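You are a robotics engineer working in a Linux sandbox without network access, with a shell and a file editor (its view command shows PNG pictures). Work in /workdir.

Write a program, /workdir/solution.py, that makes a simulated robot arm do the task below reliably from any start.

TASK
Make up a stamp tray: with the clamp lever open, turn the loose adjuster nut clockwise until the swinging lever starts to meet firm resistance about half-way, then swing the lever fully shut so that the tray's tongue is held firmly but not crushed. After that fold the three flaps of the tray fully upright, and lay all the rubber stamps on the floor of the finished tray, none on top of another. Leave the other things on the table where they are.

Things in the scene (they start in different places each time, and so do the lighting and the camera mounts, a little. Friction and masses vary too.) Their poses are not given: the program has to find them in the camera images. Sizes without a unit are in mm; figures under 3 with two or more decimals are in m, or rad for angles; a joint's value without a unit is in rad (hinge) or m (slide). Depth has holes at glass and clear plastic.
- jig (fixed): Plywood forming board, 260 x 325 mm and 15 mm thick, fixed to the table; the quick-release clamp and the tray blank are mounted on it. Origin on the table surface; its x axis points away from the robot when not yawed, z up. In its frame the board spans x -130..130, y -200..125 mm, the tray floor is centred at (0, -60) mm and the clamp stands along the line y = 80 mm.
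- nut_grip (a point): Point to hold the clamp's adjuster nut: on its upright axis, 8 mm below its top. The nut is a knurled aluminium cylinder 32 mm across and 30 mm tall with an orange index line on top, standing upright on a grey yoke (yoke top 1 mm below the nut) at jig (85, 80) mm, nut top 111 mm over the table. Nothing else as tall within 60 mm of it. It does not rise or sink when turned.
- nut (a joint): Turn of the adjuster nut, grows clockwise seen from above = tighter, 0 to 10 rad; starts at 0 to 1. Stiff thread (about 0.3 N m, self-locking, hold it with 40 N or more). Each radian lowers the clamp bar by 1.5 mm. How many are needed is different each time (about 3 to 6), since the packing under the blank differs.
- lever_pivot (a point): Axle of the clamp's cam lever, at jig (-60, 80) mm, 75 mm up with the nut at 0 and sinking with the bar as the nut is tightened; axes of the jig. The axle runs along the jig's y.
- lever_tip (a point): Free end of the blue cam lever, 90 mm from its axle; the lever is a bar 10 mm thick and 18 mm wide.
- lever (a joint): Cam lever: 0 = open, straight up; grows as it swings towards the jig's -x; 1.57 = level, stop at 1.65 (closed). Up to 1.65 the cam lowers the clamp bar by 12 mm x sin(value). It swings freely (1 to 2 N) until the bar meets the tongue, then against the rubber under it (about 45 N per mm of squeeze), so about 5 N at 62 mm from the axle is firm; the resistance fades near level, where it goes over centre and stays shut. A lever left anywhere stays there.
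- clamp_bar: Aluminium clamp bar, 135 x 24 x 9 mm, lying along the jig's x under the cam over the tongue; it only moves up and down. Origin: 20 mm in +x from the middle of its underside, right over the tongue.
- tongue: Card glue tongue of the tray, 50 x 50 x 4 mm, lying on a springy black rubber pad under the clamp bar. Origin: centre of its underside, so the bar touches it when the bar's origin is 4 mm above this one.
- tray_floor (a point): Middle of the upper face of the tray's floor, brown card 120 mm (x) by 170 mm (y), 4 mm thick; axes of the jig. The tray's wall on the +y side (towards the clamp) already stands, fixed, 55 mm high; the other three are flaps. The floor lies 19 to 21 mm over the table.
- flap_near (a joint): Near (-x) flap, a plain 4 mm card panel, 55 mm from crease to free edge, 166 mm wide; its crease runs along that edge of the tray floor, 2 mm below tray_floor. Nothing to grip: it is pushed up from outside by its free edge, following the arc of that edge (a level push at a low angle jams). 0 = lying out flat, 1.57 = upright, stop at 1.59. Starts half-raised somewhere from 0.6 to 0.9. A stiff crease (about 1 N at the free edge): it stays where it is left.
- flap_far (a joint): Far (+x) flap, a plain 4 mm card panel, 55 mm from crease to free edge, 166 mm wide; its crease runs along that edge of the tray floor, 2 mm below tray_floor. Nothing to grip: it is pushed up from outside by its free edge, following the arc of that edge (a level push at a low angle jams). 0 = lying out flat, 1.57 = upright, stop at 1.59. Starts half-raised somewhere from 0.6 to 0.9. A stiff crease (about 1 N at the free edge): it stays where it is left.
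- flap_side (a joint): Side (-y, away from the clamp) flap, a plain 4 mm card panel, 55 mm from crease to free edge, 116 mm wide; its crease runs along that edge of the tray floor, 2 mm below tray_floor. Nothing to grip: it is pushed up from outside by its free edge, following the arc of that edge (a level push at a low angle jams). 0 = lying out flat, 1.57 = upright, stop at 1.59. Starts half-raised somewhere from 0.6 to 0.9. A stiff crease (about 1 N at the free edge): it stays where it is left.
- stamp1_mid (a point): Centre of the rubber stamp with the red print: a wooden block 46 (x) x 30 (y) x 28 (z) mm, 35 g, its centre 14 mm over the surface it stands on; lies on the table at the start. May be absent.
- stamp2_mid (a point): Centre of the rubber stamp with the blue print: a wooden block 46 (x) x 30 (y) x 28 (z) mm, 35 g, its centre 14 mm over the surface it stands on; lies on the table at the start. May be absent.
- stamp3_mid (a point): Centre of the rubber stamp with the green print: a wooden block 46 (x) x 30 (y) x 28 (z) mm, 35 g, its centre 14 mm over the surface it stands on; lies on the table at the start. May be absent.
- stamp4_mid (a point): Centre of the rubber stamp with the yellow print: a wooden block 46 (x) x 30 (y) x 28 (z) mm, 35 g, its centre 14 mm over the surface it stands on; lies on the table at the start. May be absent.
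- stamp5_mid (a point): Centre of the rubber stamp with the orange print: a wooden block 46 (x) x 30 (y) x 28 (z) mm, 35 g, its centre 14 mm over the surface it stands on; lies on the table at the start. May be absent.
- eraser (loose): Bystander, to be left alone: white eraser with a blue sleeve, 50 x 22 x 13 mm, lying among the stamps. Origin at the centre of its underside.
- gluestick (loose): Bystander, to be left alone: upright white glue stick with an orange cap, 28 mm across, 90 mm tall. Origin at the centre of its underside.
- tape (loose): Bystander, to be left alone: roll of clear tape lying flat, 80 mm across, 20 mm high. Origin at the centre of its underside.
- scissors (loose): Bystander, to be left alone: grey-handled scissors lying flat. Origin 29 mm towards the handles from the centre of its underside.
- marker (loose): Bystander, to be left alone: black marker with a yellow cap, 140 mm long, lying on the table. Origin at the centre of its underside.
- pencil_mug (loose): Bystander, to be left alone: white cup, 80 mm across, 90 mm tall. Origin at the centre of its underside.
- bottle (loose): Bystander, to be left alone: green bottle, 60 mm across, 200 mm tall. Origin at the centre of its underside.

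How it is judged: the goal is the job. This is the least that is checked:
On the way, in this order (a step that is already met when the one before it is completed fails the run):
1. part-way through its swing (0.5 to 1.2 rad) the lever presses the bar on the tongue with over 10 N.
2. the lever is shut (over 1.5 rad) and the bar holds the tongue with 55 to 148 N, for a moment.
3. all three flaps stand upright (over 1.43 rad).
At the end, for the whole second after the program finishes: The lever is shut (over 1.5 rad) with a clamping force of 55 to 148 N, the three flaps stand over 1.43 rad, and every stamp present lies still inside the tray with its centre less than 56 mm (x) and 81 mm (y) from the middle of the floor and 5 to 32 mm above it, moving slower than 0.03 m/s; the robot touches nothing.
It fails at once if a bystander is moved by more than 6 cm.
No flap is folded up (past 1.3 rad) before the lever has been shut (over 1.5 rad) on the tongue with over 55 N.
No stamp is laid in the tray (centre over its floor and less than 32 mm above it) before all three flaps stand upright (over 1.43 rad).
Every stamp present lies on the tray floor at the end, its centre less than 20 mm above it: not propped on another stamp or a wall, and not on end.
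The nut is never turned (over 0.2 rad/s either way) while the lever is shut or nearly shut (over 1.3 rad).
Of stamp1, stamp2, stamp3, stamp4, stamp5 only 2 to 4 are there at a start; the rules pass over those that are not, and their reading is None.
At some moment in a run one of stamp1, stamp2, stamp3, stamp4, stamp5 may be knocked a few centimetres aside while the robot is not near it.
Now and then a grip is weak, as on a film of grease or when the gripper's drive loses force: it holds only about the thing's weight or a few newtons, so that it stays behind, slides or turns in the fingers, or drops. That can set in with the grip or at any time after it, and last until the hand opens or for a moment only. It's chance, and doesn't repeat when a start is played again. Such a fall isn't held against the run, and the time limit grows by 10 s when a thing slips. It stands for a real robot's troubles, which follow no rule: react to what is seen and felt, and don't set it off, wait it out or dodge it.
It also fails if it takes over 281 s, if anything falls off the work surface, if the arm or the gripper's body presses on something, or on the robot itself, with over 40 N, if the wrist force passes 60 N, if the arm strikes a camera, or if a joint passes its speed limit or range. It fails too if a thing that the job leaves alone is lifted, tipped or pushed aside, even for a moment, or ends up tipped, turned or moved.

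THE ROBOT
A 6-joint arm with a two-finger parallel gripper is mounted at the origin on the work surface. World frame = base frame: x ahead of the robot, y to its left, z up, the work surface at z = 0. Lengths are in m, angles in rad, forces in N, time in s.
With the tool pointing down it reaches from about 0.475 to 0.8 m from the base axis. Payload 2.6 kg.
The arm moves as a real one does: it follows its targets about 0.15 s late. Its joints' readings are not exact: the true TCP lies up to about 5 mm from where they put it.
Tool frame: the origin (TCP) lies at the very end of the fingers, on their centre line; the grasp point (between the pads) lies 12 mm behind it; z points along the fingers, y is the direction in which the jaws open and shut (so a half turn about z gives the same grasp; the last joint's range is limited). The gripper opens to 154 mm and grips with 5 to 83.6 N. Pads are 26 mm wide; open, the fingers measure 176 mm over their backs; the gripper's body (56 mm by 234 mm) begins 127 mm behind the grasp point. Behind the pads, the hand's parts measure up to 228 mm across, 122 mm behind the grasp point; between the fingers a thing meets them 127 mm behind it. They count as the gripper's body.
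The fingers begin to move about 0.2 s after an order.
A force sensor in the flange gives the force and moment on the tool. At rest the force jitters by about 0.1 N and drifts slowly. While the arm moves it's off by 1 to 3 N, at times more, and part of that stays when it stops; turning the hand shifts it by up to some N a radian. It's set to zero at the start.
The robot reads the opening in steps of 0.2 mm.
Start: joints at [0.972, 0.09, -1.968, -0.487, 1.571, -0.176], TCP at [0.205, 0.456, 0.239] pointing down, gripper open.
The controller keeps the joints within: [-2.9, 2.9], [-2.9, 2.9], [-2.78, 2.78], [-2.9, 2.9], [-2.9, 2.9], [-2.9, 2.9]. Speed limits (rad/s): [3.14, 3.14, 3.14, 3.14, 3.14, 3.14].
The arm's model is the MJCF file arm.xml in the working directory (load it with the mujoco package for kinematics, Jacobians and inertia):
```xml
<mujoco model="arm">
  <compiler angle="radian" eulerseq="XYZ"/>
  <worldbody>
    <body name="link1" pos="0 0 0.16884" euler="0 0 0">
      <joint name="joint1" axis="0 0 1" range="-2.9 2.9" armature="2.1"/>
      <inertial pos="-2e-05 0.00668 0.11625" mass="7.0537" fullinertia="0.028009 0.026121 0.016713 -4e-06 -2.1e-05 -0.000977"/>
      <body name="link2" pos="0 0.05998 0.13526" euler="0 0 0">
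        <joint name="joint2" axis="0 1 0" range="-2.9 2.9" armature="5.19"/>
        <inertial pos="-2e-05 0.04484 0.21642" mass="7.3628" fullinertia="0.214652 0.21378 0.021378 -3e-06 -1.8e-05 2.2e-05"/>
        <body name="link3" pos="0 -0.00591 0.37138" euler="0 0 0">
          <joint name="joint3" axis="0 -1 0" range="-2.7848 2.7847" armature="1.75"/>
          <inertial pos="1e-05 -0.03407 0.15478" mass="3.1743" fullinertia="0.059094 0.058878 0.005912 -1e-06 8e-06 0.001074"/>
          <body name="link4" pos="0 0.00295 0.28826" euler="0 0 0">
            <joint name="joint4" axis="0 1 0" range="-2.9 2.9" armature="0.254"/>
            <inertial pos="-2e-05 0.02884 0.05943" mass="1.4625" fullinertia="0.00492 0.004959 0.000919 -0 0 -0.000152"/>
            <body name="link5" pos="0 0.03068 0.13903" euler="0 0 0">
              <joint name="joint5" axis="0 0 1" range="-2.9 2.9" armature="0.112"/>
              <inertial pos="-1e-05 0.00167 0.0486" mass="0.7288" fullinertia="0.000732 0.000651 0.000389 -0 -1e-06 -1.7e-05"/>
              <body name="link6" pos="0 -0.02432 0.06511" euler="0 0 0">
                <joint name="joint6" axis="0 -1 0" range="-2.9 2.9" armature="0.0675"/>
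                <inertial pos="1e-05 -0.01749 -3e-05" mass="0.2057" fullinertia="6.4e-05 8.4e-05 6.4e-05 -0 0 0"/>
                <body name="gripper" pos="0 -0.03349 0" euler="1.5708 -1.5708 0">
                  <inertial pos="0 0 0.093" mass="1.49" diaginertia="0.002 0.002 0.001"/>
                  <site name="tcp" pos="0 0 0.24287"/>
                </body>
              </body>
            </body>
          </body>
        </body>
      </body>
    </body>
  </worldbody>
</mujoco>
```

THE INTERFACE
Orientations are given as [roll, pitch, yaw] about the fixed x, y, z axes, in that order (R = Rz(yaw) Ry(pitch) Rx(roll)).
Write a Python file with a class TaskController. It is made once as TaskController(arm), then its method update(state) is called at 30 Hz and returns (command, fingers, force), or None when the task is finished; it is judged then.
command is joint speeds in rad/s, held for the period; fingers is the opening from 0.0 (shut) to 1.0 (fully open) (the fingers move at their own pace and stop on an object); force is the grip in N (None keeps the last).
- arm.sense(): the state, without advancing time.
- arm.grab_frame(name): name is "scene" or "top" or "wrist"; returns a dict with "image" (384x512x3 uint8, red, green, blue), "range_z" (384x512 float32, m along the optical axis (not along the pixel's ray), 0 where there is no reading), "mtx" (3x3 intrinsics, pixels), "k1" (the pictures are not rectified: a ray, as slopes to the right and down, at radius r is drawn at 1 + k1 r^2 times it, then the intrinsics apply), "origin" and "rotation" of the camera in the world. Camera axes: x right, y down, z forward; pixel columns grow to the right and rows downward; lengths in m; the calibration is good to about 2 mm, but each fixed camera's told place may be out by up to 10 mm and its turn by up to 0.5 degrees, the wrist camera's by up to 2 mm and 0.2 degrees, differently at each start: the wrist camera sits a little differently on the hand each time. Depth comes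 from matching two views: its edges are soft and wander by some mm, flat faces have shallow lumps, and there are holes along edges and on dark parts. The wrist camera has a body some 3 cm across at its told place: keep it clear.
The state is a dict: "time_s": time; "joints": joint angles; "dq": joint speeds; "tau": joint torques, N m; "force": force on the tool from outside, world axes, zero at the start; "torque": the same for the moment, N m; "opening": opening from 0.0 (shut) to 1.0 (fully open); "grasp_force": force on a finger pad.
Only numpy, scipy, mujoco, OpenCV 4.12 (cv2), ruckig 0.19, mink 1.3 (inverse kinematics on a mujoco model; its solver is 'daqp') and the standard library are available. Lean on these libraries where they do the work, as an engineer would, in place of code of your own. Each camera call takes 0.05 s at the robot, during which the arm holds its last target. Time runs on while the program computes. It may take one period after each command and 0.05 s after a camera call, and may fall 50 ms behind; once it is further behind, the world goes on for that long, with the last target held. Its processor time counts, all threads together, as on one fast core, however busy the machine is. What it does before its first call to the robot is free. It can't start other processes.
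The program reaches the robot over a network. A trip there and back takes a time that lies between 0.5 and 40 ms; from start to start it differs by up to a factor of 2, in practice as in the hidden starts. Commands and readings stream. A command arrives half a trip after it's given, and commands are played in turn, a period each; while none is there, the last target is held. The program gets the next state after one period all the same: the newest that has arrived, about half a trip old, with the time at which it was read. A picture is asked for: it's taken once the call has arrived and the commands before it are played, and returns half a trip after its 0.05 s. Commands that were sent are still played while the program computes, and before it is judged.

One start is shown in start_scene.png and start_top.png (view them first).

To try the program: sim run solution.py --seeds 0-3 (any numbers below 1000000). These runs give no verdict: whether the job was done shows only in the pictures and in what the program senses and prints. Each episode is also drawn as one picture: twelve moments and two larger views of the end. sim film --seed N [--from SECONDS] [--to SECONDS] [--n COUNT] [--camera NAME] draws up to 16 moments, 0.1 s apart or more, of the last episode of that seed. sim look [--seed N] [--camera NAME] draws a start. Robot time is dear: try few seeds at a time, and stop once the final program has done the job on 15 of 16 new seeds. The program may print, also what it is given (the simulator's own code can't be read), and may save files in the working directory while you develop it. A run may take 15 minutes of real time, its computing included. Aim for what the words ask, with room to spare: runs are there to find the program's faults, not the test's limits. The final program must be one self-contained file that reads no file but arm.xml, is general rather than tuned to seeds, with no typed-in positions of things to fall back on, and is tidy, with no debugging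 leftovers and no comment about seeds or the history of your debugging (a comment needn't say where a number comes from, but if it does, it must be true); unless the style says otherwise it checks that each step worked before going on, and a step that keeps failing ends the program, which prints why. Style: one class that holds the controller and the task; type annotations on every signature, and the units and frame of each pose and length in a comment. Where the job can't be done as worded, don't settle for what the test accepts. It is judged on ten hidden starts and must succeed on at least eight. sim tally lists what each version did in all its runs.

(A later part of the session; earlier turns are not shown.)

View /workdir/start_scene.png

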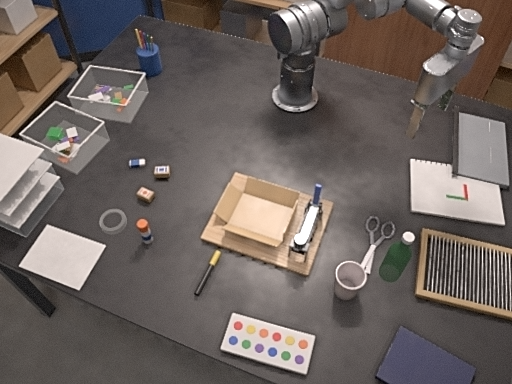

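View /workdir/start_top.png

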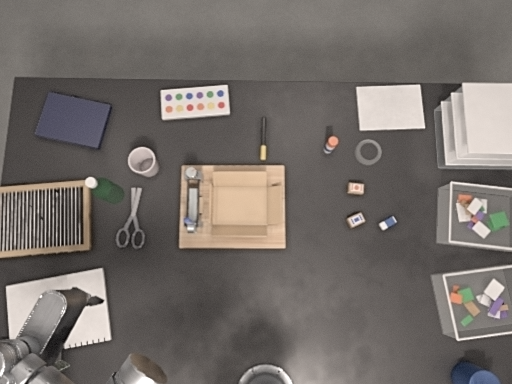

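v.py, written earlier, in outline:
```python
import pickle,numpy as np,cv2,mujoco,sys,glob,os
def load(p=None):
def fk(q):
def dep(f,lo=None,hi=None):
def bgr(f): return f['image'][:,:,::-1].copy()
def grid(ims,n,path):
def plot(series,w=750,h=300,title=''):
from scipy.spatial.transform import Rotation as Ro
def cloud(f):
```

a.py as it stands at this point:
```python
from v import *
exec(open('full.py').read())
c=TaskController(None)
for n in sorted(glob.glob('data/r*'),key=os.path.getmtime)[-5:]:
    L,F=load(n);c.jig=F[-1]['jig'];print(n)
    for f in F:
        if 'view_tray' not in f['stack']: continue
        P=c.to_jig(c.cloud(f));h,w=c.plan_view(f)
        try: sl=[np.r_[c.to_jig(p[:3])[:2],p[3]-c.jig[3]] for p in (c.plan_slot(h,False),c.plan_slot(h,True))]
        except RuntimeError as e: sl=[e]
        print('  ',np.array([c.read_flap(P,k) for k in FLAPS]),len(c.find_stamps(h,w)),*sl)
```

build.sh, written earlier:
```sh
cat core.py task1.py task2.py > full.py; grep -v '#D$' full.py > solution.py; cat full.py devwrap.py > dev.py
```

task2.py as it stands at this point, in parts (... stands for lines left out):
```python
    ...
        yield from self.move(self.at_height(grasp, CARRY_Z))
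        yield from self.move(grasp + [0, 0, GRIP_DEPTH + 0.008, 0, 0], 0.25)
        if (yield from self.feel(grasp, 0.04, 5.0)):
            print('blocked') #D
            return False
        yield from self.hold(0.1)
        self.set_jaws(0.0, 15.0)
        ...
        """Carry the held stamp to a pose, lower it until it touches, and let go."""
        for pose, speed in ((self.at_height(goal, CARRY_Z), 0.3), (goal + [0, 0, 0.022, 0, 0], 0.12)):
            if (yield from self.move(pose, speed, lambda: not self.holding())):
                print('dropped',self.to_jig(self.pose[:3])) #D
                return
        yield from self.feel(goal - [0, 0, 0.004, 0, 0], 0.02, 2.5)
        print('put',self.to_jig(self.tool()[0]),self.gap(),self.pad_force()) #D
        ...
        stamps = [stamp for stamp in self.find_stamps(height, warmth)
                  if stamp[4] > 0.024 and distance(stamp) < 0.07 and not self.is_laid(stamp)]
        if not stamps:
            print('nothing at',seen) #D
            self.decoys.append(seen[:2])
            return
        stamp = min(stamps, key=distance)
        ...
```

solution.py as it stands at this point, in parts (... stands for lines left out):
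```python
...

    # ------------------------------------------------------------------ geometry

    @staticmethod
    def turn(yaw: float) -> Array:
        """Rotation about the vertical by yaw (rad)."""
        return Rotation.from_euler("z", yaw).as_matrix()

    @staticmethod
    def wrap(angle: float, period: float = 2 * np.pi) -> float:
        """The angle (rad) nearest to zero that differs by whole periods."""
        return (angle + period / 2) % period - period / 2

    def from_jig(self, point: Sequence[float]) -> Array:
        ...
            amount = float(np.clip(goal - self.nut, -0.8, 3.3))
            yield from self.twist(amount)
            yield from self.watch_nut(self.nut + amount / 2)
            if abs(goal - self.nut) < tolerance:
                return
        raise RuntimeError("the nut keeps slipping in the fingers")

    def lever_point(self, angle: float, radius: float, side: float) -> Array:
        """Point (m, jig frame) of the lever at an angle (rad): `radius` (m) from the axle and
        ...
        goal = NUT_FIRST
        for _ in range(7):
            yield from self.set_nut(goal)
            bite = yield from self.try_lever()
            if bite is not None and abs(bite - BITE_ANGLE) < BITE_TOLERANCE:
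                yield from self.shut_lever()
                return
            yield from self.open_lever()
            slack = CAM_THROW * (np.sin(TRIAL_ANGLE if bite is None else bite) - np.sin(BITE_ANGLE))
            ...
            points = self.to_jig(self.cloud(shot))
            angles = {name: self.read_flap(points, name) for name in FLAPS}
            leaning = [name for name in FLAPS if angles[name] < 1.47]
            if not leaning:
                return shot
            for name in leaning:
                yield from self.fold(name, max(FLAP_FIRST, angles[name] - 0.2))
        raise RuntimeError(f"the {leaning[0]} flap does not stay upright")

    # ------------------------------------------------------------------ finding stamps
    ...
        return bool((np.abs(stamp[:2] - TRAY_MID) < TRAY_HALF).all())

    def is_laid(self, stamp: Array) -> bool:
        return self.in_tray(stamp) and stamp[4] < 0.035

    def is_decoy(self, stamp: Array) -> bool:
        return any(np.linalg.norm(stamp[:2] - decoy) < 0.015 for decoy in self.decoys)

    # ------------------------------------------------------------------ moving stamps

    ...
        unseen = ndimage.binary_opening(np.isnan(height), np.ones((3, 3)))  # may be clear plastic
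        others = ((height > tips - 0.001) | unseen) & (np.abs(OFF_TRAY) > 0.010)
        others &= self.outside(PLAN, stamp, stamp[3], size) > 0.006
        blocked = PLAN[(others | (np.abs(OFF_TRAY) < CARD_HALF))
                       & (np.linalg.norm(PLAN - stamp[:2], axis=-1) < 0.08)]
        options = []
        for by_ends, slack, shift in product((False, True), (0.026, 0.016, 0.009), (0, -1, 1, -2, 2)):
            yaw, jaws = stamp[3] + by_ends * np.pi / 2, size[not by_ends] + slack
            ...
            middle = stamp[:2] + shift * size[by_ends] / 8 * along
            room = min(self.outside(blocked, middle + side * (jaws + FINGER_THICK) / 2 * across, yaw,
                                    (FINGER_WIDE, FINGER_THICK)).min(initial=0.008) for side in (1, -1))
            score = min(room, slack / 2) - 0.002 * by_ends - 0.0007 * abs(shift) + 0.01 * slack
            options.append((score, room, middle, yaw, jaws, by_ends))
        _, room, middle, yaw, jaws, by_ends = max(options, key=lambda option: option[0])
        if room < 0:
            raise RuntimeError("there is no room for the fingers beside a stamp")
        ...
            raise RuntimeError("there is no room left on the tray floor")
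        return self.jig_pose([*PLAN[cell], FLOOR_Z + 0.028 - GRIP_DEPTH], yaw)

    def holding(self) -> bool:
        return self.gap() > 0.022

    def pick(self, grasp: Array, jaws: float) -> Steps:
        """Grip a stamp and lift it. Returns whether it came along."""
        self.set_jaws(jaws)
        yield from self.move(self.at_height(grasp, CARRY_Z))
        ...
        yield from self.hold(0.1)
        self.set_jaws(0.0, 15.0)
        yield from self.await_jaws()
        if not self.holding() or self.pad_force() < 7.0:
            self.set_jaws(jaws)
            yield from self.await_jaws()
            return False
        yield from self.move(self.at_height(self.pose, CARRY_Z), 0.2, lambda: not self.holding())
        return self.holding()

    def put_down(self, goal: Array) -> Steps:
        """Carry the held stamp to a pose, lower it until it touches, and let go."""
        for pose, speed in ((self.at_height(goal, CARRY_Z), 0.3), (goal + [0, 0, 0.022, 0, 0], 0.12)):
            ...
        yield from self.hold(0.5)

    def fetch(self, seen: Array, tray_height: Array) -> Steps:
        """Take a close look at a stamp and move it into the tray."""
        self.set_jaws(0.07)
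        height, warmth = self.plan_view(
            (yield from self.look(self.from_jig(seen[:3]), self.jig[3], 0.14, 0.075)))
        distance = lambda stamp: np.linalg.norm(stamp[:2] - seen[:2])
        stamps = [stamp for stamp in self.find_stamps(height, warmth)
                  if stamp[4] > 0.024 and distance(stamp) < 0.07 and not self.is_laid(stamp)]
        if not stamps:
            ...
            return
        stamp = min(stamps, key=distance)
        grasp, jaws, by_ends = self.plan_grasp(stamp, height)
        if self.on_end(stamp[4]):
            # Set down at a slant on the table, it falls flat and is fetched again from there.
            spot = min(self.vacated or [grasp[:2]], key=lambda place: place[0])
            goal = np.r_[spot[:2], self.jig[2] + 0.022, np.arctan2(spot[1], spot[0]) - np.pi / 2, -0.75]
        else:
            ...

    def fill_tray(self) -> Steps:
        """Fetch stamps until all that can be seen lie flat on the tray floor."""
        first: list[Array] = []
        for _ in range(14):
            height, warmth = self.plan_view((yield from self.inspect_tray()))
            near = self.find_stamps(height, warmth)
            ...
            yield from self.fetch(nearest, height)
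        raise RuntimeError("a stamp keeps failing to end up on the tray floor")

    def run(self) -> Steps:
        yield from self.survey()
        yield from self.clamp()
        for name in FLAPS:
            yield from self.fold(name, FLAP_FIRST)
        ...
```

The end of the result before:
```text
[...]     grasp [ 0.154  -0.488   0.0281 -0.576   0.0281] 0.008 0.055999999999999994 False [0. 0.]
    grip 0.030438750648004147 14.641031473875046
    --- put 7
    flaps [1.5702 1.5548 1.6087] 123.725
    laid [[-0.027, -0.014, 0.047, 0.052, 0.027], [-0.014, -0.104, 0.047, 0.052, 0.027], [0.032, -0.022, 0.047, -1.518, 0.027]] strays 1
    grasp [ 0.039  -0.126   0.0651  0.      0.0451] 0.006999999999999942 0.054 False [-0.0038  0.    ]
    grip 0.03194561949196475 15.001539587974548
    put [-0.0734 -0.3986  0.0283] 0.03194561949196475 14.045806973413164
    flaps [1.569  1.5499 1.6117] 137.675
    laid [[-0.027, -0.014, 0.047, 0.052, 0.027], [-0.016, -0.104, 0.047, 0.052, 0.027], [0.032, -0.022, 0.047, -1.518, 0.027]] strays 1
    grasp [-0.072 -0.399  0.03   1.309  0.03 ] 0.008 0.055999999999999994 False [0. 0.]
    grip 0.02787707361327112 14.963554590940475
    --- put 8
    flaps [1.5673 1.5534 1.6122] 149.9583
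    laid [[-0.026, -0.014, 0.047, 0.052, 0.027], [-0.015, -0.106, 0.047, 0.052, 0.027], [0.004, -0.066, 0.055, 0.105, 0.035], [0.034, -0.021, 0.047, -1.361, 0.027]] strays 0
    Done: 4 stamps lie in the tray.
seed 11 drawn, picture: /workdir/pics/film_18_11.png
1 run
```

```bash
cd /workdir; cat > a.py <<'E'
from v import *
exec(open('full.py').read())
c=TaskController(None)
L,F=load();c.jig=F[-1]['jig'];ims=[]
W=[f for f in F if 'view_tray' in f['stack']]
for f in (W[2],W[4],W[7],W[-1]):
    h,w=c.plan_view(f);k=(abs(PLAN_X[:,0])<.09);j=(abs(PLAN_Y[0]+.08)<.12)
    hh=h[k][:,j][::-1,::-1];im=cv2.applyColorMap(np.clip((np.nan_to_num(hh)-.015)/.06*255,0,255).astype(np.uint8),cv2.COLORMAP_TURBO)
    ims.append(np.vstack([cv2.resize(bgr(f)[10:205,170:430],(512,384),interpolation=cv2.INTER_CUBIC),cv2.resize(im,(512,384),interpolation=0)]))
grid(ims,4,'pics/m.png')
for f in W[1:]:
    h,w=c.plan_view(f)
    for s in c.find_stamps(h,w):
        if c.in_tray(s):
            r=(h-GROUND)[c.outside(PLAN,s,s[3],STAMP_FLAT)<-.005];print(np.nanpercentile(r,[10,50,90]).round(4),end=' ')
    print()
E
python a.py
```

View /workdir/pics/m.png

```text
[0.0264 0.027  0.0275] 
[0.0545 0.0551 0.0556] 
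[0.0264 0.0269 0.0276] [0.0262 0.0269 0.0274] 
[0.0263 0.0269 0.0275] [0.0261 0.0268 0.0274] 
[0.0266 0.0271 0.0277] [0.0262 0.0269 0.0274] [0.0264 0.027  0.0277] 
[0.0266 0.0271 0.0276] [0.0262 0.0268 0.0273] [0.0263 0.0269 0.0276] 
[0.0263 0.027  0.0275] [0.0263 0.0269 0.0274] [0.0264 0.0271 0.0278] [0.0287 0.0445 0.0459] 
[0.0264 0.027  0.0277] [0.0263 0.0269 0.0275] [0.0264 0.0271 0.0276] 
[0.0262 0.0268 0.0274] [0.0262 0.0268 0.0272] [0.0305 0.0343 0.0372] [0.0263 0.0269 0.0275]
```

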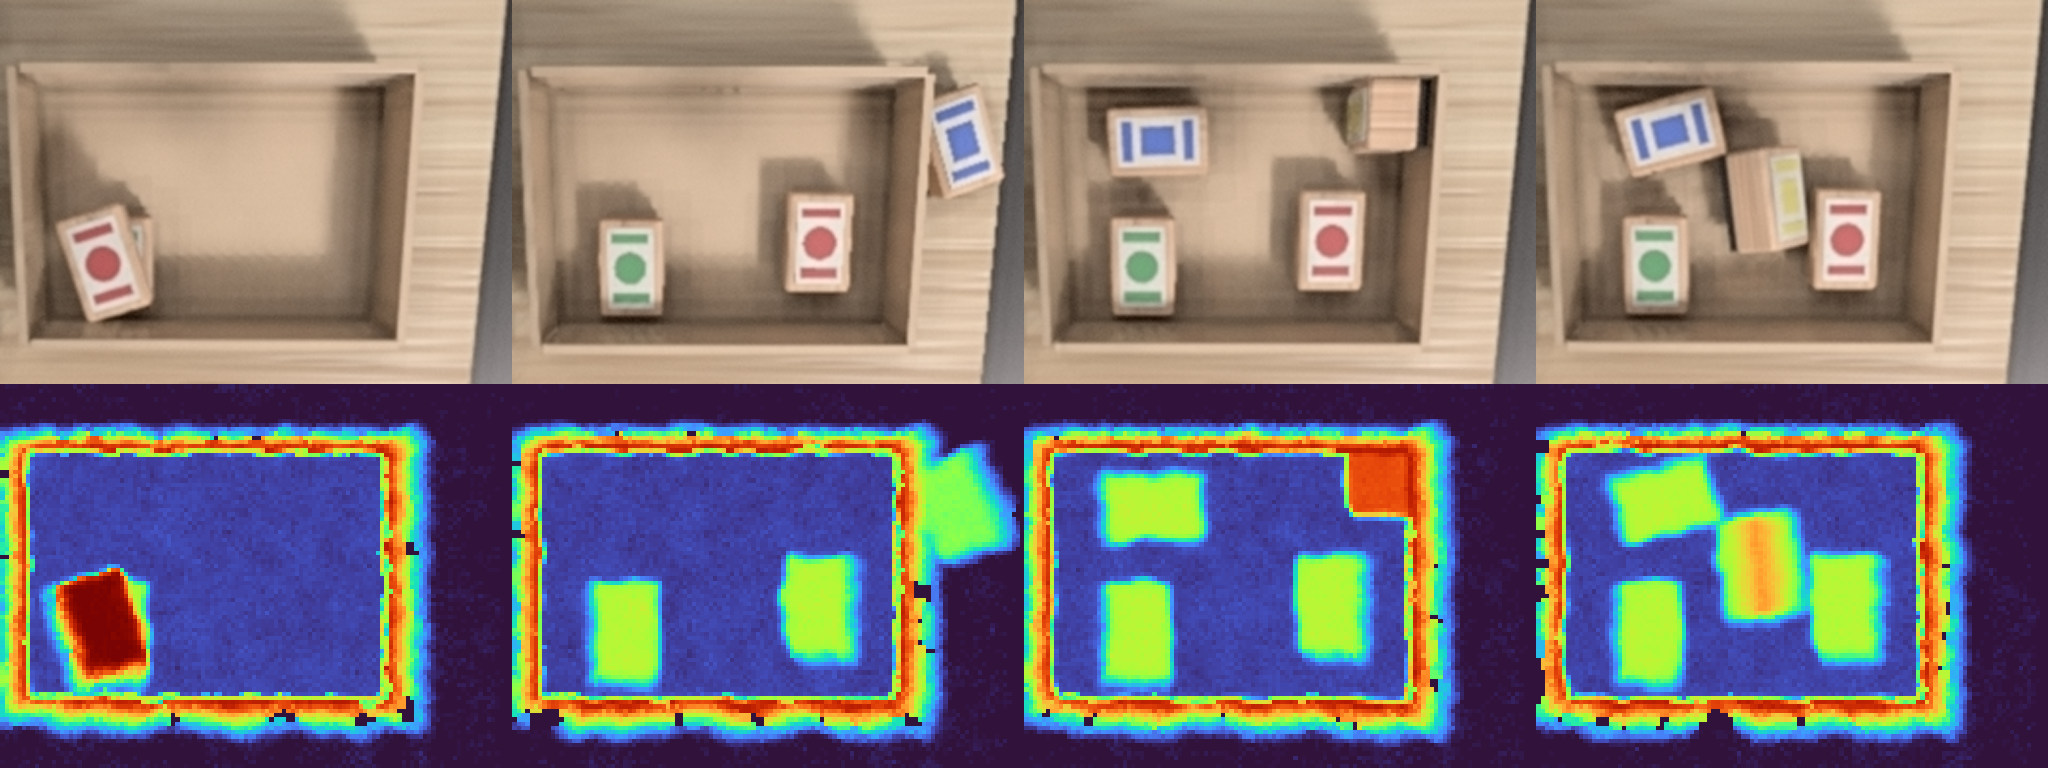

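```bash
cd /workdir; python - <<'E'
s=open('task2.py').read()
s=s.replace("stamp[4] < 0.035","stamp[4] < 0.0325")
s=s.replace('''    @staticmethod
    def in_tray(stamp: Array) -> bool:
        return bool((np.abs(stamp[:2] - TRAY_MID) < TRAY_HALF).all())

    def is_laid(self, stamp: Array) -> bool:
        return self.in_tray(stamp) and stamp[4] < 0.0325
''','''    @staticmethod
    def is_laid(stamp: Array) -> bool:
        """Whether a stamp lies flat on the tray floor; any other has its top over 0.0325 m up."""
        return bool((np.abs(stamp[:2] - TRAY_MID) < TRAY_HALF).all() and stamp[4] < 0.0325)
''')
s=s.replace('''    def is_decoy(self, stamp: Array) -> bool:
''','''    def is_decoy(self, stamp: Array) -> bool:
        """Whether a close look has already found no stamp at this place."""
''')
s=s.replace('''        blocked = PLAN[(others | (np.abs(OFF_TRAY) < CARD_HALF))
                       & (np.linalg.norm(PLAN - stamp[:2], axis=-1) < 0.08)]
''','''        nearby = np.linalg.norm(PLAN - stamp[:2], axis=-1) < 0.08
        walls = PLAN[nearby & (np.abs(OFF_TRAY) < CARD_HALF)]
        blocked = np.vstack([PLAN[nearby & others], walls])
''')
s=s.replace('''            score = min(room, slack / 2) - 0.002 * by_ends - 0.0007 * abs(shift) + 0.01 * slack
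''','''            astride = (self.outside(walls, middle, yaw, (FINGER_WIDE, jaws)) < 0).any()
            score = (min(room, slack / 2) + 0.01 * slack
                     - 0.002 * by_ends - 0.0007 * abs(shift) - 0.006 * astride)
''')
s=s.replace("max(options, key=lambda option: option[0])","max(options, key=lambda option: (option[1] >= 0, option[0]))")
s=s.replace('''        distance = lambda stamp: np.linalg.norm(stamp[:2] - seen[:2])
''','''
        def distance(stamp: Array) -> float:
            return float(np.linalg.norm(stamp[:2] - seen[:2]))

''')
s=s.replace('''    def holding(self) -> bool:
''','''    def holding(self) -> bool:
        """Whether the shut jaws are still held apart by a stamp."""
''')
s=s.replace("            print('blocked') #D\n",'''            print("The fingers met something beside a stamp; looking again.")\n''')
s=s.replace('''        if not self.holding() or self.pad_force() < 7.0:
''','''        if not self.holding() or self.pad_force() < 7.0:
            print("The grip on a stamp is weak or empty; looking again.")
''')
s=s.replace('''0.2, lambda: not self.holding())
        return self.holding()''','''0.2, lambda: not self.holding())
        if not self.holding():
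            print("A stamp slipped out on lifting; looking again.")
        return self.holding()''')
s=s.replace("                print('dropped',self.to_jig(self.pose[:3])) #D\n",'''                print("A stamp dropped on the way; looking again.")\n''')
s=s.replace("            print('nothing at',seen) #D\n",'''            print("What looked like a stamp from afar is none.")\n''')
s=s.replace('''        if self.on_end(stamp[4]):
''','''        if self.on_end(stamp[4]):
            print("A stamp stands on end or at a slant; laying it down on the table first.")
''')
s=s.replace('''        """Grip a stamp and lift it.''','''        """Grip a stamp at a pose, starting from a jaw gap (m), and lift it.''')
s=s.replace('''"""Take a close look at a stamp and move it into the tray."""''','''"""Take a close look at a stamp and move it to a free place in the tray's plan view."""''')
s=s.replace('''    def run(self) -> Steps:
''','''    def run(self) -> Steps:
        """The whole task. A step that keeps failing raises RuntimeError with the reason."""
''')
s=s.replace("        first: list[Array] = []\n","        first: list[Array] = []  # what lay on the table before any stamp was moved\n")
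open('task2.py','w').write(s)
s=open('task1.py').read()
s=s.replace('''            bite = yield from self.try_lever()
''','''            bite = yield from self.try_lever()
            felt = "swings freely" if bite is None else f"bites at {bite:.2f} rad"
            print(f"Nut at {self.nut:.2f} rad: the lever {felt}.")
''')
s=s.replace('''            if abs(goal - self.nut) < tolerance:
                return
''','''            if abs(goal - self.nut) < tolerance:
                return
            print("The nut has not followed the hand; gripping again.")
''')
s=s.replace('''            if not leaning:
                return shot
            for name in leaning:
''','''            if not leaning:
                return shot
            for name in leaning:
                print(f"The {name} flap leans at {angles[name]:.2f} rad; folding it again.")
''')
open('task1.py','w').write(s)
E
sh build.sh; cat solution.py; awk 'length>104' solution.py
```

```text
"""Clamp a card blank, fold it into a tray and fill the tray with the rubber stamps.

Units are m, rad, N and s throughout. Frames:
  world  the robot's base frame, as its joint readings give it;
  jig    origin on the table under the forming board, x away from the robot, z up;
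  tool   origin at the fingertips (TCP), z along the fingers, y along the jaws' travel.
A stamp is [x, y, z, yaw, rise]: the middle of its top and the direction of its length in the jig
frame, and the height of that top over whatever surface lies under it.
A pose is [x, y, z, yaw, tilt] of the TCP in the world: the tool points down, is tilted about
its own y axis and then turned about the vertical. A placement is [x, y, z, yaw] in the world.
"""
from collections import deque
from itertools import product
from typing import Any, Callable, Generator, Optional, Sequence

import cv2
import mink
import mujoco
import numpy as np
from ruckig import InputParameter, Ruckig, Trajectory
from scipy import ndimage
from scipy.optimize import least_squares
from scipy.spatial.transform import Rotation

Array = np.ndarray
Steps = Generator[Array, None, Any]  # yields joint speeds (rad/s), one per period

DT = 1 / 30                # s, control period
JOINT_SPEED = 2.4          # rad/s, most that is asked of a joint
JAW_SPAN = 0.154           # m, full opening
FINGER_THICK = 0.011       # m, along tool y
FINGER_WIDE = 0.026        # m, along tool x

# Jig frame, m.
BOARD_SIZE = np.array([0.260, 0.325])
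BOARD_MID = np.array([0.0, -0.0375])
BOARD_TOP = 0.015
NUT_TOP = np.array([0.085, 0.080, 0.111])
PIVOT = np.array([-0.060, 0.080, 0.075])  # with the nut at 0
TRAY_MID = np.array([0.0, -0.060])
TRAY_HALF = np.array([0.060, 0.085])
CLEAR_Z = 0.190            # fingertips pass over the open lever
CARRY_Z = 0.110            # a held stamp passes over the walls and the glue stick

FLOOR_Z = 0.020
CREASE_Z = 0.018
FLAP_LENGTH = 0.055
CARD_HALF = 0.002          # half the card's thickness
FLAPS = {"far": (1, 0), "near": (-1, 0), "side": (0, -1)}  # outward directions

FLAP_FIRST = 0.55          # rad, lower than any flap starts
NUT_FIRST = 3.0            # rad, about the least that the clamp needs
BITE_ANGLE = 0.87          # rad of lever where the bar should meet the tongue: 2.8 mm of squeeze
BITE_TOLERANCE = 0.035     # rad
TRIAL_ANGLE = 1.26         # rad, end of a trial swing
LEVER_JAWS = 0.050         # m between the pads, which straddle the lever
NUT_PITCH = 0.0015         # m of bar travel per rad of nut
CAM_THROW = 0.012          # m
LEVER_LENGTH = 0.090       # m
LEVER_HALF = 0.005         # m, half its thickness
PUSH_RADIUS = 0.060        # m from the axle, where the fingertip pushes

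STAMP_FLAT = (0.046, 0.030)    # m, outline of a stamp that lies flat
STAMP_ON_END = (0.030, 0.028)  # m, and of one that stands on end
GRIP_DEPTH = 0.022             # m from a stamp's top down to the fingertips

# Plan view: a grid in the jig frame (m) over the tray and the table on that side of the clamp.
CELL = 0.002
PLAN_X, PLAN_Y = np.meshgrid(np.arange(-0.36, 0.30, CELL), np.arange(-0.64, 0.04, CELL), indexing="ij")
PLAN = np.dstack([PLAN_X, PLAN_Y])
OFF_BOARD = (np.abs(PLAN - BOARD_MID) - BOARD_SIZE / 2).max(-1)  # m outside the board's edge
OFF_TRAY = (np.abs(PLAN - TRAY_MID) - TRAY_HALF).max(-1)         # m outside the tray's creases
GROUND = np.where(OFF_TRAY < 0, FLOOR_Z, np.where(OFF_BOARD < 0, BOARD_TOP, 0.0))


class TaskController:
    """Runs the task as a generator that yields one joint-speed command per period."""

    def __init__(self, arm: Any) -> None:
        self.model = mujoco.MjModel.from_xml_path("arm.xml")
        self.data = mujoco.MjData(self.model)
        self.ik = mink.Configuration(self.model)
        self.ik_task = mink.FrameTask("tcp", "site", position_cost=1.0, orientation_cost=1.0)
        self.ik_limits = [mink.ConfigurationLimit(self.model)]
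        self.arm = arm
        self.state: dict = {}
        self.forces: deque = deque(maxlen=12)  # N, world, latest readings
        self.target = np.zeros(6)              # rad, joint targets sent so far
        self.pose = np.zeros(5)                # pose that these targets stand for
        self.fingers = 1.0
        self.grip_force = 40.0                 # N
        self.camera_error = np.zeros(3)        # m, told minus true wrist camera place, tool frame
        self.depth_scale = 1.0                 # true over told range of the wrist camera
        self.jig = np.zeros(4)                 # placement of the jig
        self.nut = 0.0                         # rad, clockwise
        self.decoys: list[Array] = []          # m, jig x and y of things that proved not to be stamps
        self.vacated: list[Array] = []         # m, world x and y where stamps were taken from the table
        self.steps = self.run()

    def update(self, state: dict) -> Optional[tuple[Array, float, float]]:
        self.state = state
        self.forces.append(np.asarray(state["force"]))
        try:
            return next(self.steps), self.fingers, self.grip_force
        except StopIteration:
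            return None
        except RuntimeError as failure:
            print(f"Stopped at {state['time_s']:.0f} s: {failure}")
            return None

    # ------------------------------------------------------------------ geometry

    @staticmethod
    def turn(yaw: float) -> Array:
        """Rotation about the vertical by yaw (rad)."""
        return Rotation.from_euler("z", yaw).as_matrix()

    @staticmethod
    def wrap(angle: float, period: float = 2 * np.pi) -> float:
        """The angle (rad) nearest to zero that differs by whole periods."""
        return (angle + period / 2) % period - period / 2

    def from_jig(self, point: Sequence[float]) -> Array:
        """Jig frame to world (m); takes one point or an array of them."""
        return np.asarray(point) @ self.turn(self.jig[3]).T + self.jig[:3]

    def to_jig(self, point: Array) -> Array:
        """World to jig frame (m); takes one point or an array of them."""
        return (point - self.jig[:3]) @ self.turn(self.jig[3])

    def jig_pose(self, point: Sequence[float], yaw: float) -> Array:
        """Pose for a TCP point (m) and a yaw (rad) given in the jig frame."""
        return np.r_[self.from_jig(point), self.jig[3] + yaw, 0.0]

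    def jig_step(self, step: Sequence[float]) -> Array:
        """Change of pose for a step (m) along the jig's axes."""
        return np.r_[self.turn(self.jig[3]) @ step, 0.0, 0.0]

    def tool(self) -> tuple[Array, Array]:
        """TCP position (m) and tool rotation in the world, from the joint readings."""
        self.data.qpos[:] = self.state["joints"]
        mujoco.mj_kinematics(self.model, self.data)
        return self.data.site_xpos[0].copy(), self.data.site_xmat[0].reshape(3, 3).copy()

    # ------------------------------------------------------------------ motion

    def force(self, count: int = 3) -> Array:
        """Force on the tool (N, world), averaged over the last readings."""
        return np.mean(list(self.forces)[-count:], axis=0)

    def pad_force(self) -> float:
        """Force on a pad (N). A push with one pad alone reads at half its size."""
        return self.state["grasp_force"]

    def gap(self) -> float:
        """Distance between the pads (m)."""
        return self.state["opening"] * JAW_SPAN

    def servo(self, pose: Array) -> Array:
        """Joint speeds that bring the targets to the pose within one period."""
        rotation = mink.SO3.from_rpy_radians(np.pi, pose[4], pose[3])
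        self.ik_task.set_target(mink.SE3.from_rotation_and_translation(rotation, pose[:3]))
        self.ik.update(self.target)
        for _ in range(3):
            step = mink.solve_ik(self.ik, [self.ik_task], 1.0, "daqp", 1e-5, limits=self.ik_limits)
            self.ik.integrate_inplace(step, 1.0)
        speeds = (self.ik.q - self.target) / DT
        speeds /= max(1.0, np.abs(speeds).max() / JOINT_SPEED)
        self.target = self.target + speeds * DT
        self.pose = pose.copy()
        return speeds

    def hold(self, seconds: float) -> Steps:
        for _ in range(round(seconds / DT)):
            yield self.servo(self.pose)

    def follow(self, path: Callable[[float], Array], seconds: float,
               stop: Optional[Callable[[], bool]] = None) -> Steps:
        """Run through the poses path(0..1), cruising as if to take the given time.

        Returns True if stop() ended the move early.
        """
        rate = 1 / max(seconds, DT)
        limits = InputParameter(1)
        limits.current_position, limits.target_position = [0.0], [1.0]
        limits.max_velocity, limits.max_acceleration = [rate], [3.5 * rate]
        limits.max_jerk = [25 * rate]
        profile = Trajectory(1)
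        Ruckig(1).calculate(limits, profile)
        for time in np.arange(DT, profile.duration + DT, DT):
            yield self.servo(path(profile.at_time(min(time, profile.duration))[0][0]))
            if stop is not None and stop():
                return True
        return False

    def move(self, goal: Array, speed: float = 0.35,
             stop: Optional[Callable[[], bool]] = None) -> Steps:
        """Straight line to a pose at the given speed (m/s). Returns True if stopped early."""
        start, change = self.pose.copy(), goal - self.pose
        seconds = max(np.linalg.norm(change[:3]) / speed, np.abs(change[3:]).max() / 1.7)
        return (yield from self.follow(lambda s: start + s * change, seconds, stop))

    def at_height(self, pose: Array, height: float) -> Array:
        """The pose with its TCP at a height (m) over the table."""
        return np.r_[pose[:2], self.jig[2] + height, pose[3:]]

    def travel(self, goal: Array, height: float) -> Steps:
        """Rise to a height (m over the table), then go to the pose above the goal."""
        if self.pose[2] < self.jig[2] + height - 0.002:
            yield from self.move(self.at_height(self.pose, height), 0.25)
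        yield from self.move(self.at_height(goal, max(height, goal[2] - self.jig[2])))

    def feel(self, goal: Array, speed: float, limit: float) -> Steps:
        """Move until the force changes by limit (N). Returns True if it did."""
        yield from self.hold(0.4)
        bias = self.force(5)
        touched = yield from self.move(
            goal, speed, lambda: np.linalg.norm(self.force(2) - bias) > limit)
        if touched:  # the targets have run ahead of the arm: take them back
            yield self.servo(np.r_[self.tool()[0], self.pose[3:]])
        return touched

    def set_jaws(self, gap: float, force: float = 40.0) -> None:
        """Order a distance between the pads (m) and a grip force (N)."""
        self.fingers, self.grip_force = float(np.clip(gap / JAW_SPAN, 0, 1)), force

    def await_jaws(self) -> Steps:
        """Wait until the fingers have come to rest."""
        yield from self.hold(0.3)
        for _ in range(20):
            before = self.gap()
            yield from self.hold(0.13)
            if abs(self.gap() - before) < 0.0005:
                return

    # ------------------------------------------------------------------ vision

    def shoot(self, camera: str) -> dict:
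        """A picture with its camera's place "eye" (m) and rotation "axes" in the world."""
        shot = dict(self.arm.grab_frame(camera))
        shot["axes"] = Rotation.from_euler("xyz", shot["rotation"]).as_matrix()
        shot["eye"] = np.array(shot["origin"], float)
        if camera == "wrist":
            shot["eye"] -= self.tool()[1] @ self.camera_error
            shot["range_z"] = shot["range_z"] * self.depth_scale
        return shot

    def look(self, point: Array, yaw: float, height: float, ahead: float) -> Steps:
        """Wrist picture of a world point (m) from a TCP height (m over the table).

        The point then lies `ahead` (m) along tool x from under the TCP, clear of the fingers.
        """
        place = point[:2] - ahead * np.array([np.cos(yaw), np.sin(yaw)])
        yield from self.move(np.r_[place, self.jig[2] + height, yaw, 0.0])
        yield from self.hold(0.5)
        return self.shoot("wrist")

    @staticmethod
    def cloud(shot: dict) -> Array:
        """World point (m) of every pixel; NaN where there is no depth."""
        depth = np.where(shot["range_z"] > 0, shot["range_z"], np.nan)
        (fx, _, cx), (_, fy, cy), _ = shot["mtx"]
        x, y = np.meshgrid((np.arange(depth.shape[1]) - cx) / fx,
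                           (np.arange(depth.shape[0]) - cy) / fy)
        radius2, scale = x * x + y * y, 1.0
        for _ in range(3):
            scale = 1 + shot["k1"] * radius2 / scale ** 2
        rays = np.dstack([x / scale * depth, y / scale * depth, depth])
        return rays @ shot["axes"].T + shot["eye"]

    @staticmethod
    def colours_at(shot: dict, points: Array) -> Array:
        """RGB of the picture at a grid of world points (m), shaped rows x columns x 3."""
        local = (points - shot["eye"]) @ shot["axes"]
        slopes = local[..., :2] / local[..., 2:]
        slopes *= 1 + shot["k1"] * (slopes ** 2).sum(-1, keepdims=True)
        matrix = np.asarray(shot["mtx"])
        pixels = (slopes @ matrix[:2, :2].T + matrix[:2, 2]).astype(np.float32)
        return cv2.remap(shot["image"].astype(np.float32), pixels, None, cv2.INTER_LINEAR)

    @staticmethod
    def warmth(rgb: Array) -> Array:
        """High on wood and card, near zero on the grey table, negative on blue."""
        red, blue = rgb[..., 0].astype(np.float32), rgb[..., 2].astype(np.float32)
        return (red - blue) / (red + blue + 20)

    @staticmethod
    def outside(points: Array, middle: Array, yaw: float, size: Sequence[float]) -> Array:
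        """How far (m) points lie outside a flat rectangle (m) whose first side runs along yaw."""
        x, y = points[..., 0] - middle[0], points[..., 1] - middle[1]
        sin, cos = np.sin(yaw), np.cos(yaw)
        return np.maximum(np.abs(x * cos + y * sin) - size[0] / 2,
                          np.abs(y * cos - x * sin) - size[1] / 2)

    def fit_outline(self, mask: Array, grid: Array, size: Sequence[float]) -> tuple[Array, float]:
        """Middle (m) and yaw (rad) of the rectangle of a size (m) that best fits a mask.

        The grid holds the x and y (m) of the mask's cells.
        """
        cell = grid[1, 0, 0] - grid[0, 0, 0]
        reach = int(np.hypot(*size) / 2 / cell) + 4
        offsets = np.dstack(np.mgrid[-reach:reach + 1, -reach:reach + 1]) * cell
        best = (-np.inf, np.zeros(2), 0.0)
        for yaw in np.arange(-np.pi / 2, np.pi / 2, np.pi / 60):
            beyond = self.outside(offsets, np.zeros(2), yaw, size) / cell
            template = np.interp(beyond, [-1, 1, 2, 3], [1, -0.4, -0.4, 0])
            score = cv2.filter2D(mask.astype(float), -1, template, borderType=cv2.BORDER_CONSTANT)
            if score.max() > best[0]:
                best = (score.max(), grid[score > score.max() - 2].mean(0), yaw)
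< truncated lines 310-600 >
...     return self.jig_pose([*(crease + outward * (out - jaws / 2)), CREASE_Z + up - below],
                                 -np.pi / 2 if outward[0] else 0.0)

        self.set_jaws(jaws, 80.0)
        start = pose_at(first) + self.jig_step([*(0.006 * outward), 0.0])
        yield from self.travel(start, 0.10)
        if (yield from self.feel(start, 0.12, 12.0)):
            raise RuntimeError(f"the fingers are blocked beside the {name} flap")
        yield from self.move(pose_at(first), 0.05)
        yield from self.follow(lambda share: pose_at(first + (1.48 - first) * share), 1.5,
                               lambda: self.pad_force() > 5.0)
        yield from self.follow(lambda share: pose_at(1.48 + 0.22 * share), 1.4,
                               lambda: self.pad_force() > 1.6)
        yield from self.move(self.pose + self.jig_step([*(0.010 * outward), 0.0]), 0.1)
        yield from self.move(self.at_height(self.pose, 0.10), 0.2)

    def view_tray(self) -> Steps:
        """Wrist picture from straight above the tray, fingers wide open."""
        self.set_jaws(JAW_SPAN)
        middle = self.from_jig([*TRAY_MID, 0.0])
        if self.pose[2] < self.jig[2] + 0.12:
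            yield from self.move(self.at_height(self.pose, 0.12), 0.25)
        return (yield from self.look(middle, self.jig[3], 0.19, 0.07))

    def inspect_tray(self) -> Steps:
        """Look at the tray and fold up any flap that leans. Returns a picture with all upright."""
        for _ in range(3):
            shot = yield from self.view_tray()
            points = self.to_jig(self.cloud(shot))
            angles = {name: self.read_flap(points, name) for name in FLAPS}
            leaning = [name for name in FLAPS if angles[name] < 1.47]
            if not leaning:
                return shot
            for name in leaning:
                print(f"The {name} flap leans at {angles[name]:.2f} rad; folding it again.")
                yield from self.fold(name, max(FLAP_FIRST, angles[name] - 0.2))
        raise RuntimeError(f"the {leaning[0]} flap does not stay upright")

    # ------------------------------------------------------------------ finding stamps

    def plan_view(self, shot: dict) -> tuple[Array, Array]:
        """Height over the table (m, NaN if unseen) and warmth of colour for each cell of PLAN."""
        points = self.to_jig(self.cloud(shot))
        robot = ndimage.maximum_filter(points[..., 2] > 0.125, 13)  # with its blurred outline
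        cells = np.rint((np.nan_to_num(points[..., :2], nan=9.0) - PLAN[0, 0]) / CELL).astype(int)
        keep = ~robot & ((cells >= 0) & (cells < GROUND.shape)).all(-1)
        index = np.ravel_multi_index(cells[keep].T, GROUND.shape)
        sums = np.dstack([np.bincount(index, values[keep], GROUND.size).reshape(GROUND.shape)
                          for values in (np.ones(keep.shape), points[..., 2], self.warmth(shot["image"]))])
        sums = np.where(sums[..., :1] > 0, sums, cv2.boxFilter(sums, -1, (3, 3), normalize=False))
        count = np.where(sums[..., 0] > 0.5, sums[..., 0], np.nan)
        height, warmth = sums[..., 1] / count, sums[..., 2] / count
        # Level the heights on the bare table.
        table = (OFF_BOARD > 0.02) & (np.abs(height) < 0.03)
        spots, seen = np.c_[PLAN[table], np.ones(table.sum())][::17], height[table][::17]
        plane = least_squares(lambda v: spots @ v - seen, [0, 0, np.median(seen)],
                              loss="cauchy", f_scale=0.003).x
        return height - PLAN @ plane[:2] - plane[2], warmth

    @staticmethod
    def on_end(rise: float) -> bool:
        """Whether a top this high (m) is that of a stamp on end or propped up at a slant."""
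        return 0.037 < rise < 0.051

    def find_stamps(self, height: Array, warmth: Array) -> list[Array]:
        """The stamps in a plan view: wooden blocks of about the right size on open ground."""
        rise = height - GROUND
        fixtures = (np.abs(OFF_TRAY) < 0.007) | ((PLAN_Y > TRAY_MID[1] + TRAY_HALF[1]) & (OFF_BOARD < 0.05))
        raised = (rise > 0.016) & (rise < 0.07) & ~fixtures & ndimage.maximum_filter(warmth > 0.09, 13)
        labels, count = ndimage.label(ndimage.binary_opening(raised, np.ones((5, 5))))
        stamps = []
        for label in range(1, count + 1):
            blob = labels == label
            if not 5e-4 < blob.sum() * CELL ** 2 < 7e-3:
                continue
            around = ndimage.maximum_filter(blob, 17) & ~ndimage.maximum_filter(blob, 7)
            if np.mean((rise[around] < 0.01) | (OFF_BOARD[around] < 0)) < 0.5:
                continue
            crop = ndimage.find_objects(ndimage.maximum_filter(blob, 5).astype(int))[0]
            while blob.sum() * CELL ** 2 > 4e-4:  # stamps that touch share a blob: highest first
                top = np.percentile(rise[blob], 85)
                size = STAMP_ON_END if self.on_end(top) else STAMP_FLAT
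                middle, yaw = self.fit_outline((blob & (rise > top - 0.011))[crop], PLAN[crop], size)
                beyond = self.outside(PLAN, middle, yaw, size)
                face = blob & (beyond < 0)
                if not face.any():
                    break
                stamps.append(np.r_[middle, np.percentile(height[face], 75), yaw,
                                    np.percentile(rise[face], 75)])
                blob = ndimage.binary_opening(blob & (beyond > 0.004), np.ones((7, 7)))
        return [stamp for stamp in stamps if stamp[4] > 0.019]

    @staticmethod
    def is_laid(stamp: Array) -> bool:
        """Whether a stamp lies flat on the tray floor; any other has its top over 0.0325 m up."""
        return bool((np.abs(stamp[:2] - TRAY_MID) < TRAY_HALF).all() and stamp[4] < 0.0325)

    def is_decoy(self, stamp: Array) -> bool:
        """Whether a close look has already found no stamp at this place."""
        return any(np.linalg.norm(stamp[:2] - decoy) < 0.015 for decoy in self.decoys)

    # ------------------------------------------------------------------ moving stamps

    def plan_grasp(self, stamp: Array, height: Array) -> tuple[Array, float, bool]:
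        """Pose and jaw gap (m) with room for the fingers; True if it grips the stamp's ends."""
        size = STAMP_ON_END if self.on_end(stamp[4]) else STAMP_FLAT
        tips = stamp[2] - GRIP_DEPTH
        unseen = ndimage.binary_opening(np.isnan(height), np.ones((3, 3)))  # may be clear plastic
        others = ((height > tips - 0.001) | unseen) & (np.abs(OFF_TRAY) > 0.010)
        others &= self.outside(PLAN, stamp, stamp[3], size) > 0.006
        nearby = np.linalg.norm(PLAN - stamp[:2], axis=-1) < 0.08
        walls = PLAN[nearby & (np.abs(OFF_TRAY) < CARD_HALF)]
        blocked = np.vstack([PLAN[nearby & others], walls])
        options = []
        for by_ends, slack, shift in product((False, True), (0.026, 0.016, 0.009), (0, -1, 1, -2, 2)):
            yaw, jaws = stamp[3] + by_ends * np.pi / 2, size[not by_ends] + slack
            along, across = self.turn(yaw)[:2, :2].T
            middle = stamp[:2] + shift * size[by_ends] / 8 * along
            room = min(self.outside(blocked, middle + side * (jaws + FINGER_THICK) / 2 * across, yaw,
                                    (FINGER_WIDE, FINGER_THICK)).min(initial=0.008) for side in (1, -1))
            astride = (self.outside(walls, middle, yaw, (FINGER_WIDE, jaws)) < 0).any()
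            score = (min(room, slack / 2) + 0.01 * slack
                     - 0.002 * by_ends - 0.0007 * abs(shift) - 0.006 * astride)
            options.append((score, room, middle, yaw, jaws, by_ends))
        _, room, middle, yaw, jaws, by_ends = max(options, key=lambda option: (option[1] >= 0, option[0]))
        if room < 0:
            raise RuntimeError("there is no room for the fingers beside a stamp")
        return self.jig_pose([*middle, tips], self.wrap(yaw + 0.3, np.pi) - 0.3), jaws, by_ends

    def plan_slot(self, tray_height: Array, by_ends: bool) -> Array:
        """Pose that lays a held stamp on the tray floor, as far into a free corner as is safe."""
        taken = (tray_height > FLOOR_Z + 0.016) & (OFF_TRAY < -0.007)
        taken = ndimage.binary_opening(taken, np.ones((5, 5))) | (OFF_TRAY > 0)
        room = CELL * ndimage.distance_transform_edt(~taken) - CELL / 2
        room = np.minimum(room, -OFF_TRAY - CARD_HALF)
        held = np.array(STAMP_FLAT[::-1] if by_ends else STAMP_FLAT)
        hand = np.array([FINGER_WIDE, held[1] + 0.010 + 2 * FINGER_THICK])
        options = []
        for yaw, order in ((0.0, 1), (-np.pi / 2, -1)):
            clear = np.minimum(*(ndimage.minimum_filter(room, np.rint(size[::order] / CELL / 2).astype(int) * 2 + 1)
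                                 for size in (held, hand)))
            score = np.minimum(clear, 0.006) + 0.02 * np.abs(PLAN - TRAY_MID).sum(-1) - 0.001 * (order < 0)
            cell = np.unravel_index(np.argmax(np.where(clear > 0, score, -1)), score.shape)
            options.append((clear[cell] > 0, score[cell], cell, yaw))
        free, _, cell, yaw = max(options)
        if not free:
            raise RuntimeError("there is no room left on the tray floor")
        return self.jig_pose([*PLAN[cell], FLOOR_Z + 0.028 - GRIP_DEPTH], yaw)

    def holding(self) -> bool:
        """Whether the shut jaws are still held apart by a stamp."""
        return self.gap() > 0.022

    def pick(self, grasp: Array, jaws: float) -> Steps:
        """Grip a stamp at a pose, starting from a jaw gap (m), and lift it. Returns whether it came along."""
        self.set_jaws(jaws)
        yield from self.move(self.at_height(grasp, CARRY_Z))
        yield from self.move(grasp + [0, 0, GRIP_DEPTH + 0.008, 0, 0], 0.25)
        if (yield from self.feel(grasp, 0.04, 5.0)):
            print("The fingers met something beside a stamp; looking again.")
            return False
        yield from self.hold(0.1)
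        self.set_jaws(0.0, 15.0)
        yield from self.await_jaws()
        if not self.holding() or self.pad_force() < 7.0:
            print("The grip on a stamp is weak or empty; looking again.")
            self.set_jaws(jaws)
            yield from self.await_jaws()
            return False
        yield from self.move(self.at_height(self.pose, CARRY_Z), 0.2, lambda: not self.holding())
        if not self.holding():
            print("A stamp slipped out on lifting; looking again.")
        return self.holding()

    def put_down(self, goal: Array) -> Steps:
        """Carry the held stamp to a pose, lower it until it touches, and let go."""
        for pose, speed in ((self.at_height(goal, CARRY_Z), 0.3), (goal + [0, 0, 0.022, 0, 0], 0.12)):
            if (yield from self.move(pose, speed, lambda: not self.holding())):
                print("A stamp dropped on the way; looking again.")
                return
        yield from self.feel(goal - [0, 0, 0.004, 0, 0], 0.02, 2.5)
        self.set_jaws(self.gap() + 0.010)
        yield from self.hold(0.5)

    def fetch(self, seen: Array, tray_height: Array) -> Steps:
        """Take a close look at a stamp and move it to a free place in the tray's plan view."""
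        self.set_jaws(0.07)
        height, warmth = self.plan_view(
            (yield from self.look(self.from_jig(seen[:3]), self.jig[3], 0.14, 0.075)))

        def distance(stamp: Array) -> float:
            return float(np.linalg.norm(stamp[:2] - seen[:2]))

        stamps = [stamp for stamp in self.find_stamps(height, warmth)
                  if stamp[4] > 0.024 and distance(stamp) < 0.07 and not self.is_laid(stamp)]
        if not stamps:
            print("What looked like a stamp from afar is none.")
            self.decoys.append(seen[:2])
            return
        stamp = min(stamps, key=distance)
        grasp, jaws, by_ends = self.plan_grasp(stamp, height)
        if self.on_end(stamp[4]):
            print("A stamp stands on end or at a slant; laying it down on the table first.")
            # Set down at a slant on the table, it falls flat and is fetched again from there.
            spot = min(self.vacated or [grasp[:2]], key=lambda place: place[0])
            goal = np.r_[spot[:2], self.jig[2] + 0.022, np.arctan2(spot[1], spot[0]) - np.pi / 2, -0.75]
        else:
            goal = self.plan_slot(tray_height, by_ends)
        if (yield from self.pick(grasp, jaws)):
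            if self.outside(stamp, BOARD_MID, 0.0, BOARD_SIZE) > 0.08:
                self.vacated.append(grasp[:2])
            yield from self.put_down(goal)
        yield from self.move(self.at_height(self.pose, CARRY_Z), 0.2)

    def fill_tray(self) -> Steps:
        """Fetch stamps until all that can be seen lie flat on the tray floor."""
        first: list[Array] = []  # what lay on the table before any stamp was moved
        for _ in range(14):
            height, warmth = self.plan_view((yield from self.inspect_tray()))
            near = self.find_stamps(height, warmth)
            far = [stamp for stamp in self.find_stamps(*self.plan_view(self.shoot("top")))
                   if self.outside(stamp, BOARD_MID, 0.0, BOARD_SIZE) > 0.02]
            first = first or far
            laid = [stamp for stamp in near if self.is_laid(stamp)]
            strays = [stamp for stamp in near + far if not (self.is_laid(stamp) or self.is_decoy(stamp))]
            if not strays:
                if len(laid) < max(2, sum(not self.is_decoy(stamp) for stamp in first)):
                    raise RuntimeError("a stamp is missing from the tray and cannot be found")
                print(f"Done: {len(laid)} stamps lie in the tray.")
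                return
            nearest = min(strays, key=lambda stamp: np.linalg.norm(stamp[:2] - TRAY_MID))
            yield from self.fetch(nearest, height)
        raise RuntimeError("a stamp keeps failing to end up on the tray floor")

    def run(self) -> Steps:
        """The whole task. A step that keeps failing raises RuntimeError with the reason."""
        yield from self.survey()
        yield from self.clamp()
        for name in FLAPS:
            yield from self.fold(name, FLAP_FIRST)
        yield from self.fill_tray()
            below = 0.016 - 0.009 * (angle - FLAP_FIRST)  # sliding upwards, friction cannot jam the flap
                          for values in (np.ones(keep.shape), points[..., 2], self.warmth(shot["image"]))])
        fixtures = (np.abs(OFF_TRAY) < 0.007) | ((PLAN_Y > TRAY_MID[1] + TRAY_HALF[1]) & (OFF_BOARD < 0.05))
        _, room, middle, yaw, jaws, by_ends = max(options, key=lambda option: (option[1] >= 0, option[0]))
            clear = np.minimum(*(ndimage.minimum_filter(room, np.rint(size[::order] / CELL / 2).astype(int) * 2 + 1)
            score = np.minimum(clear, 0.006) + 0.02 * np.abs(PLAN - TRAY_MID).sum(-1) - 0.001 * (order < 0)
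        """Grip a stamp at a pose, starting from a jaw gap (m), and lift it. Returns whether it came along."""
            strays = [stamp for stamp in near + far if not (self.is_laid(stamp) or self.is_decoy(stamp))]
```

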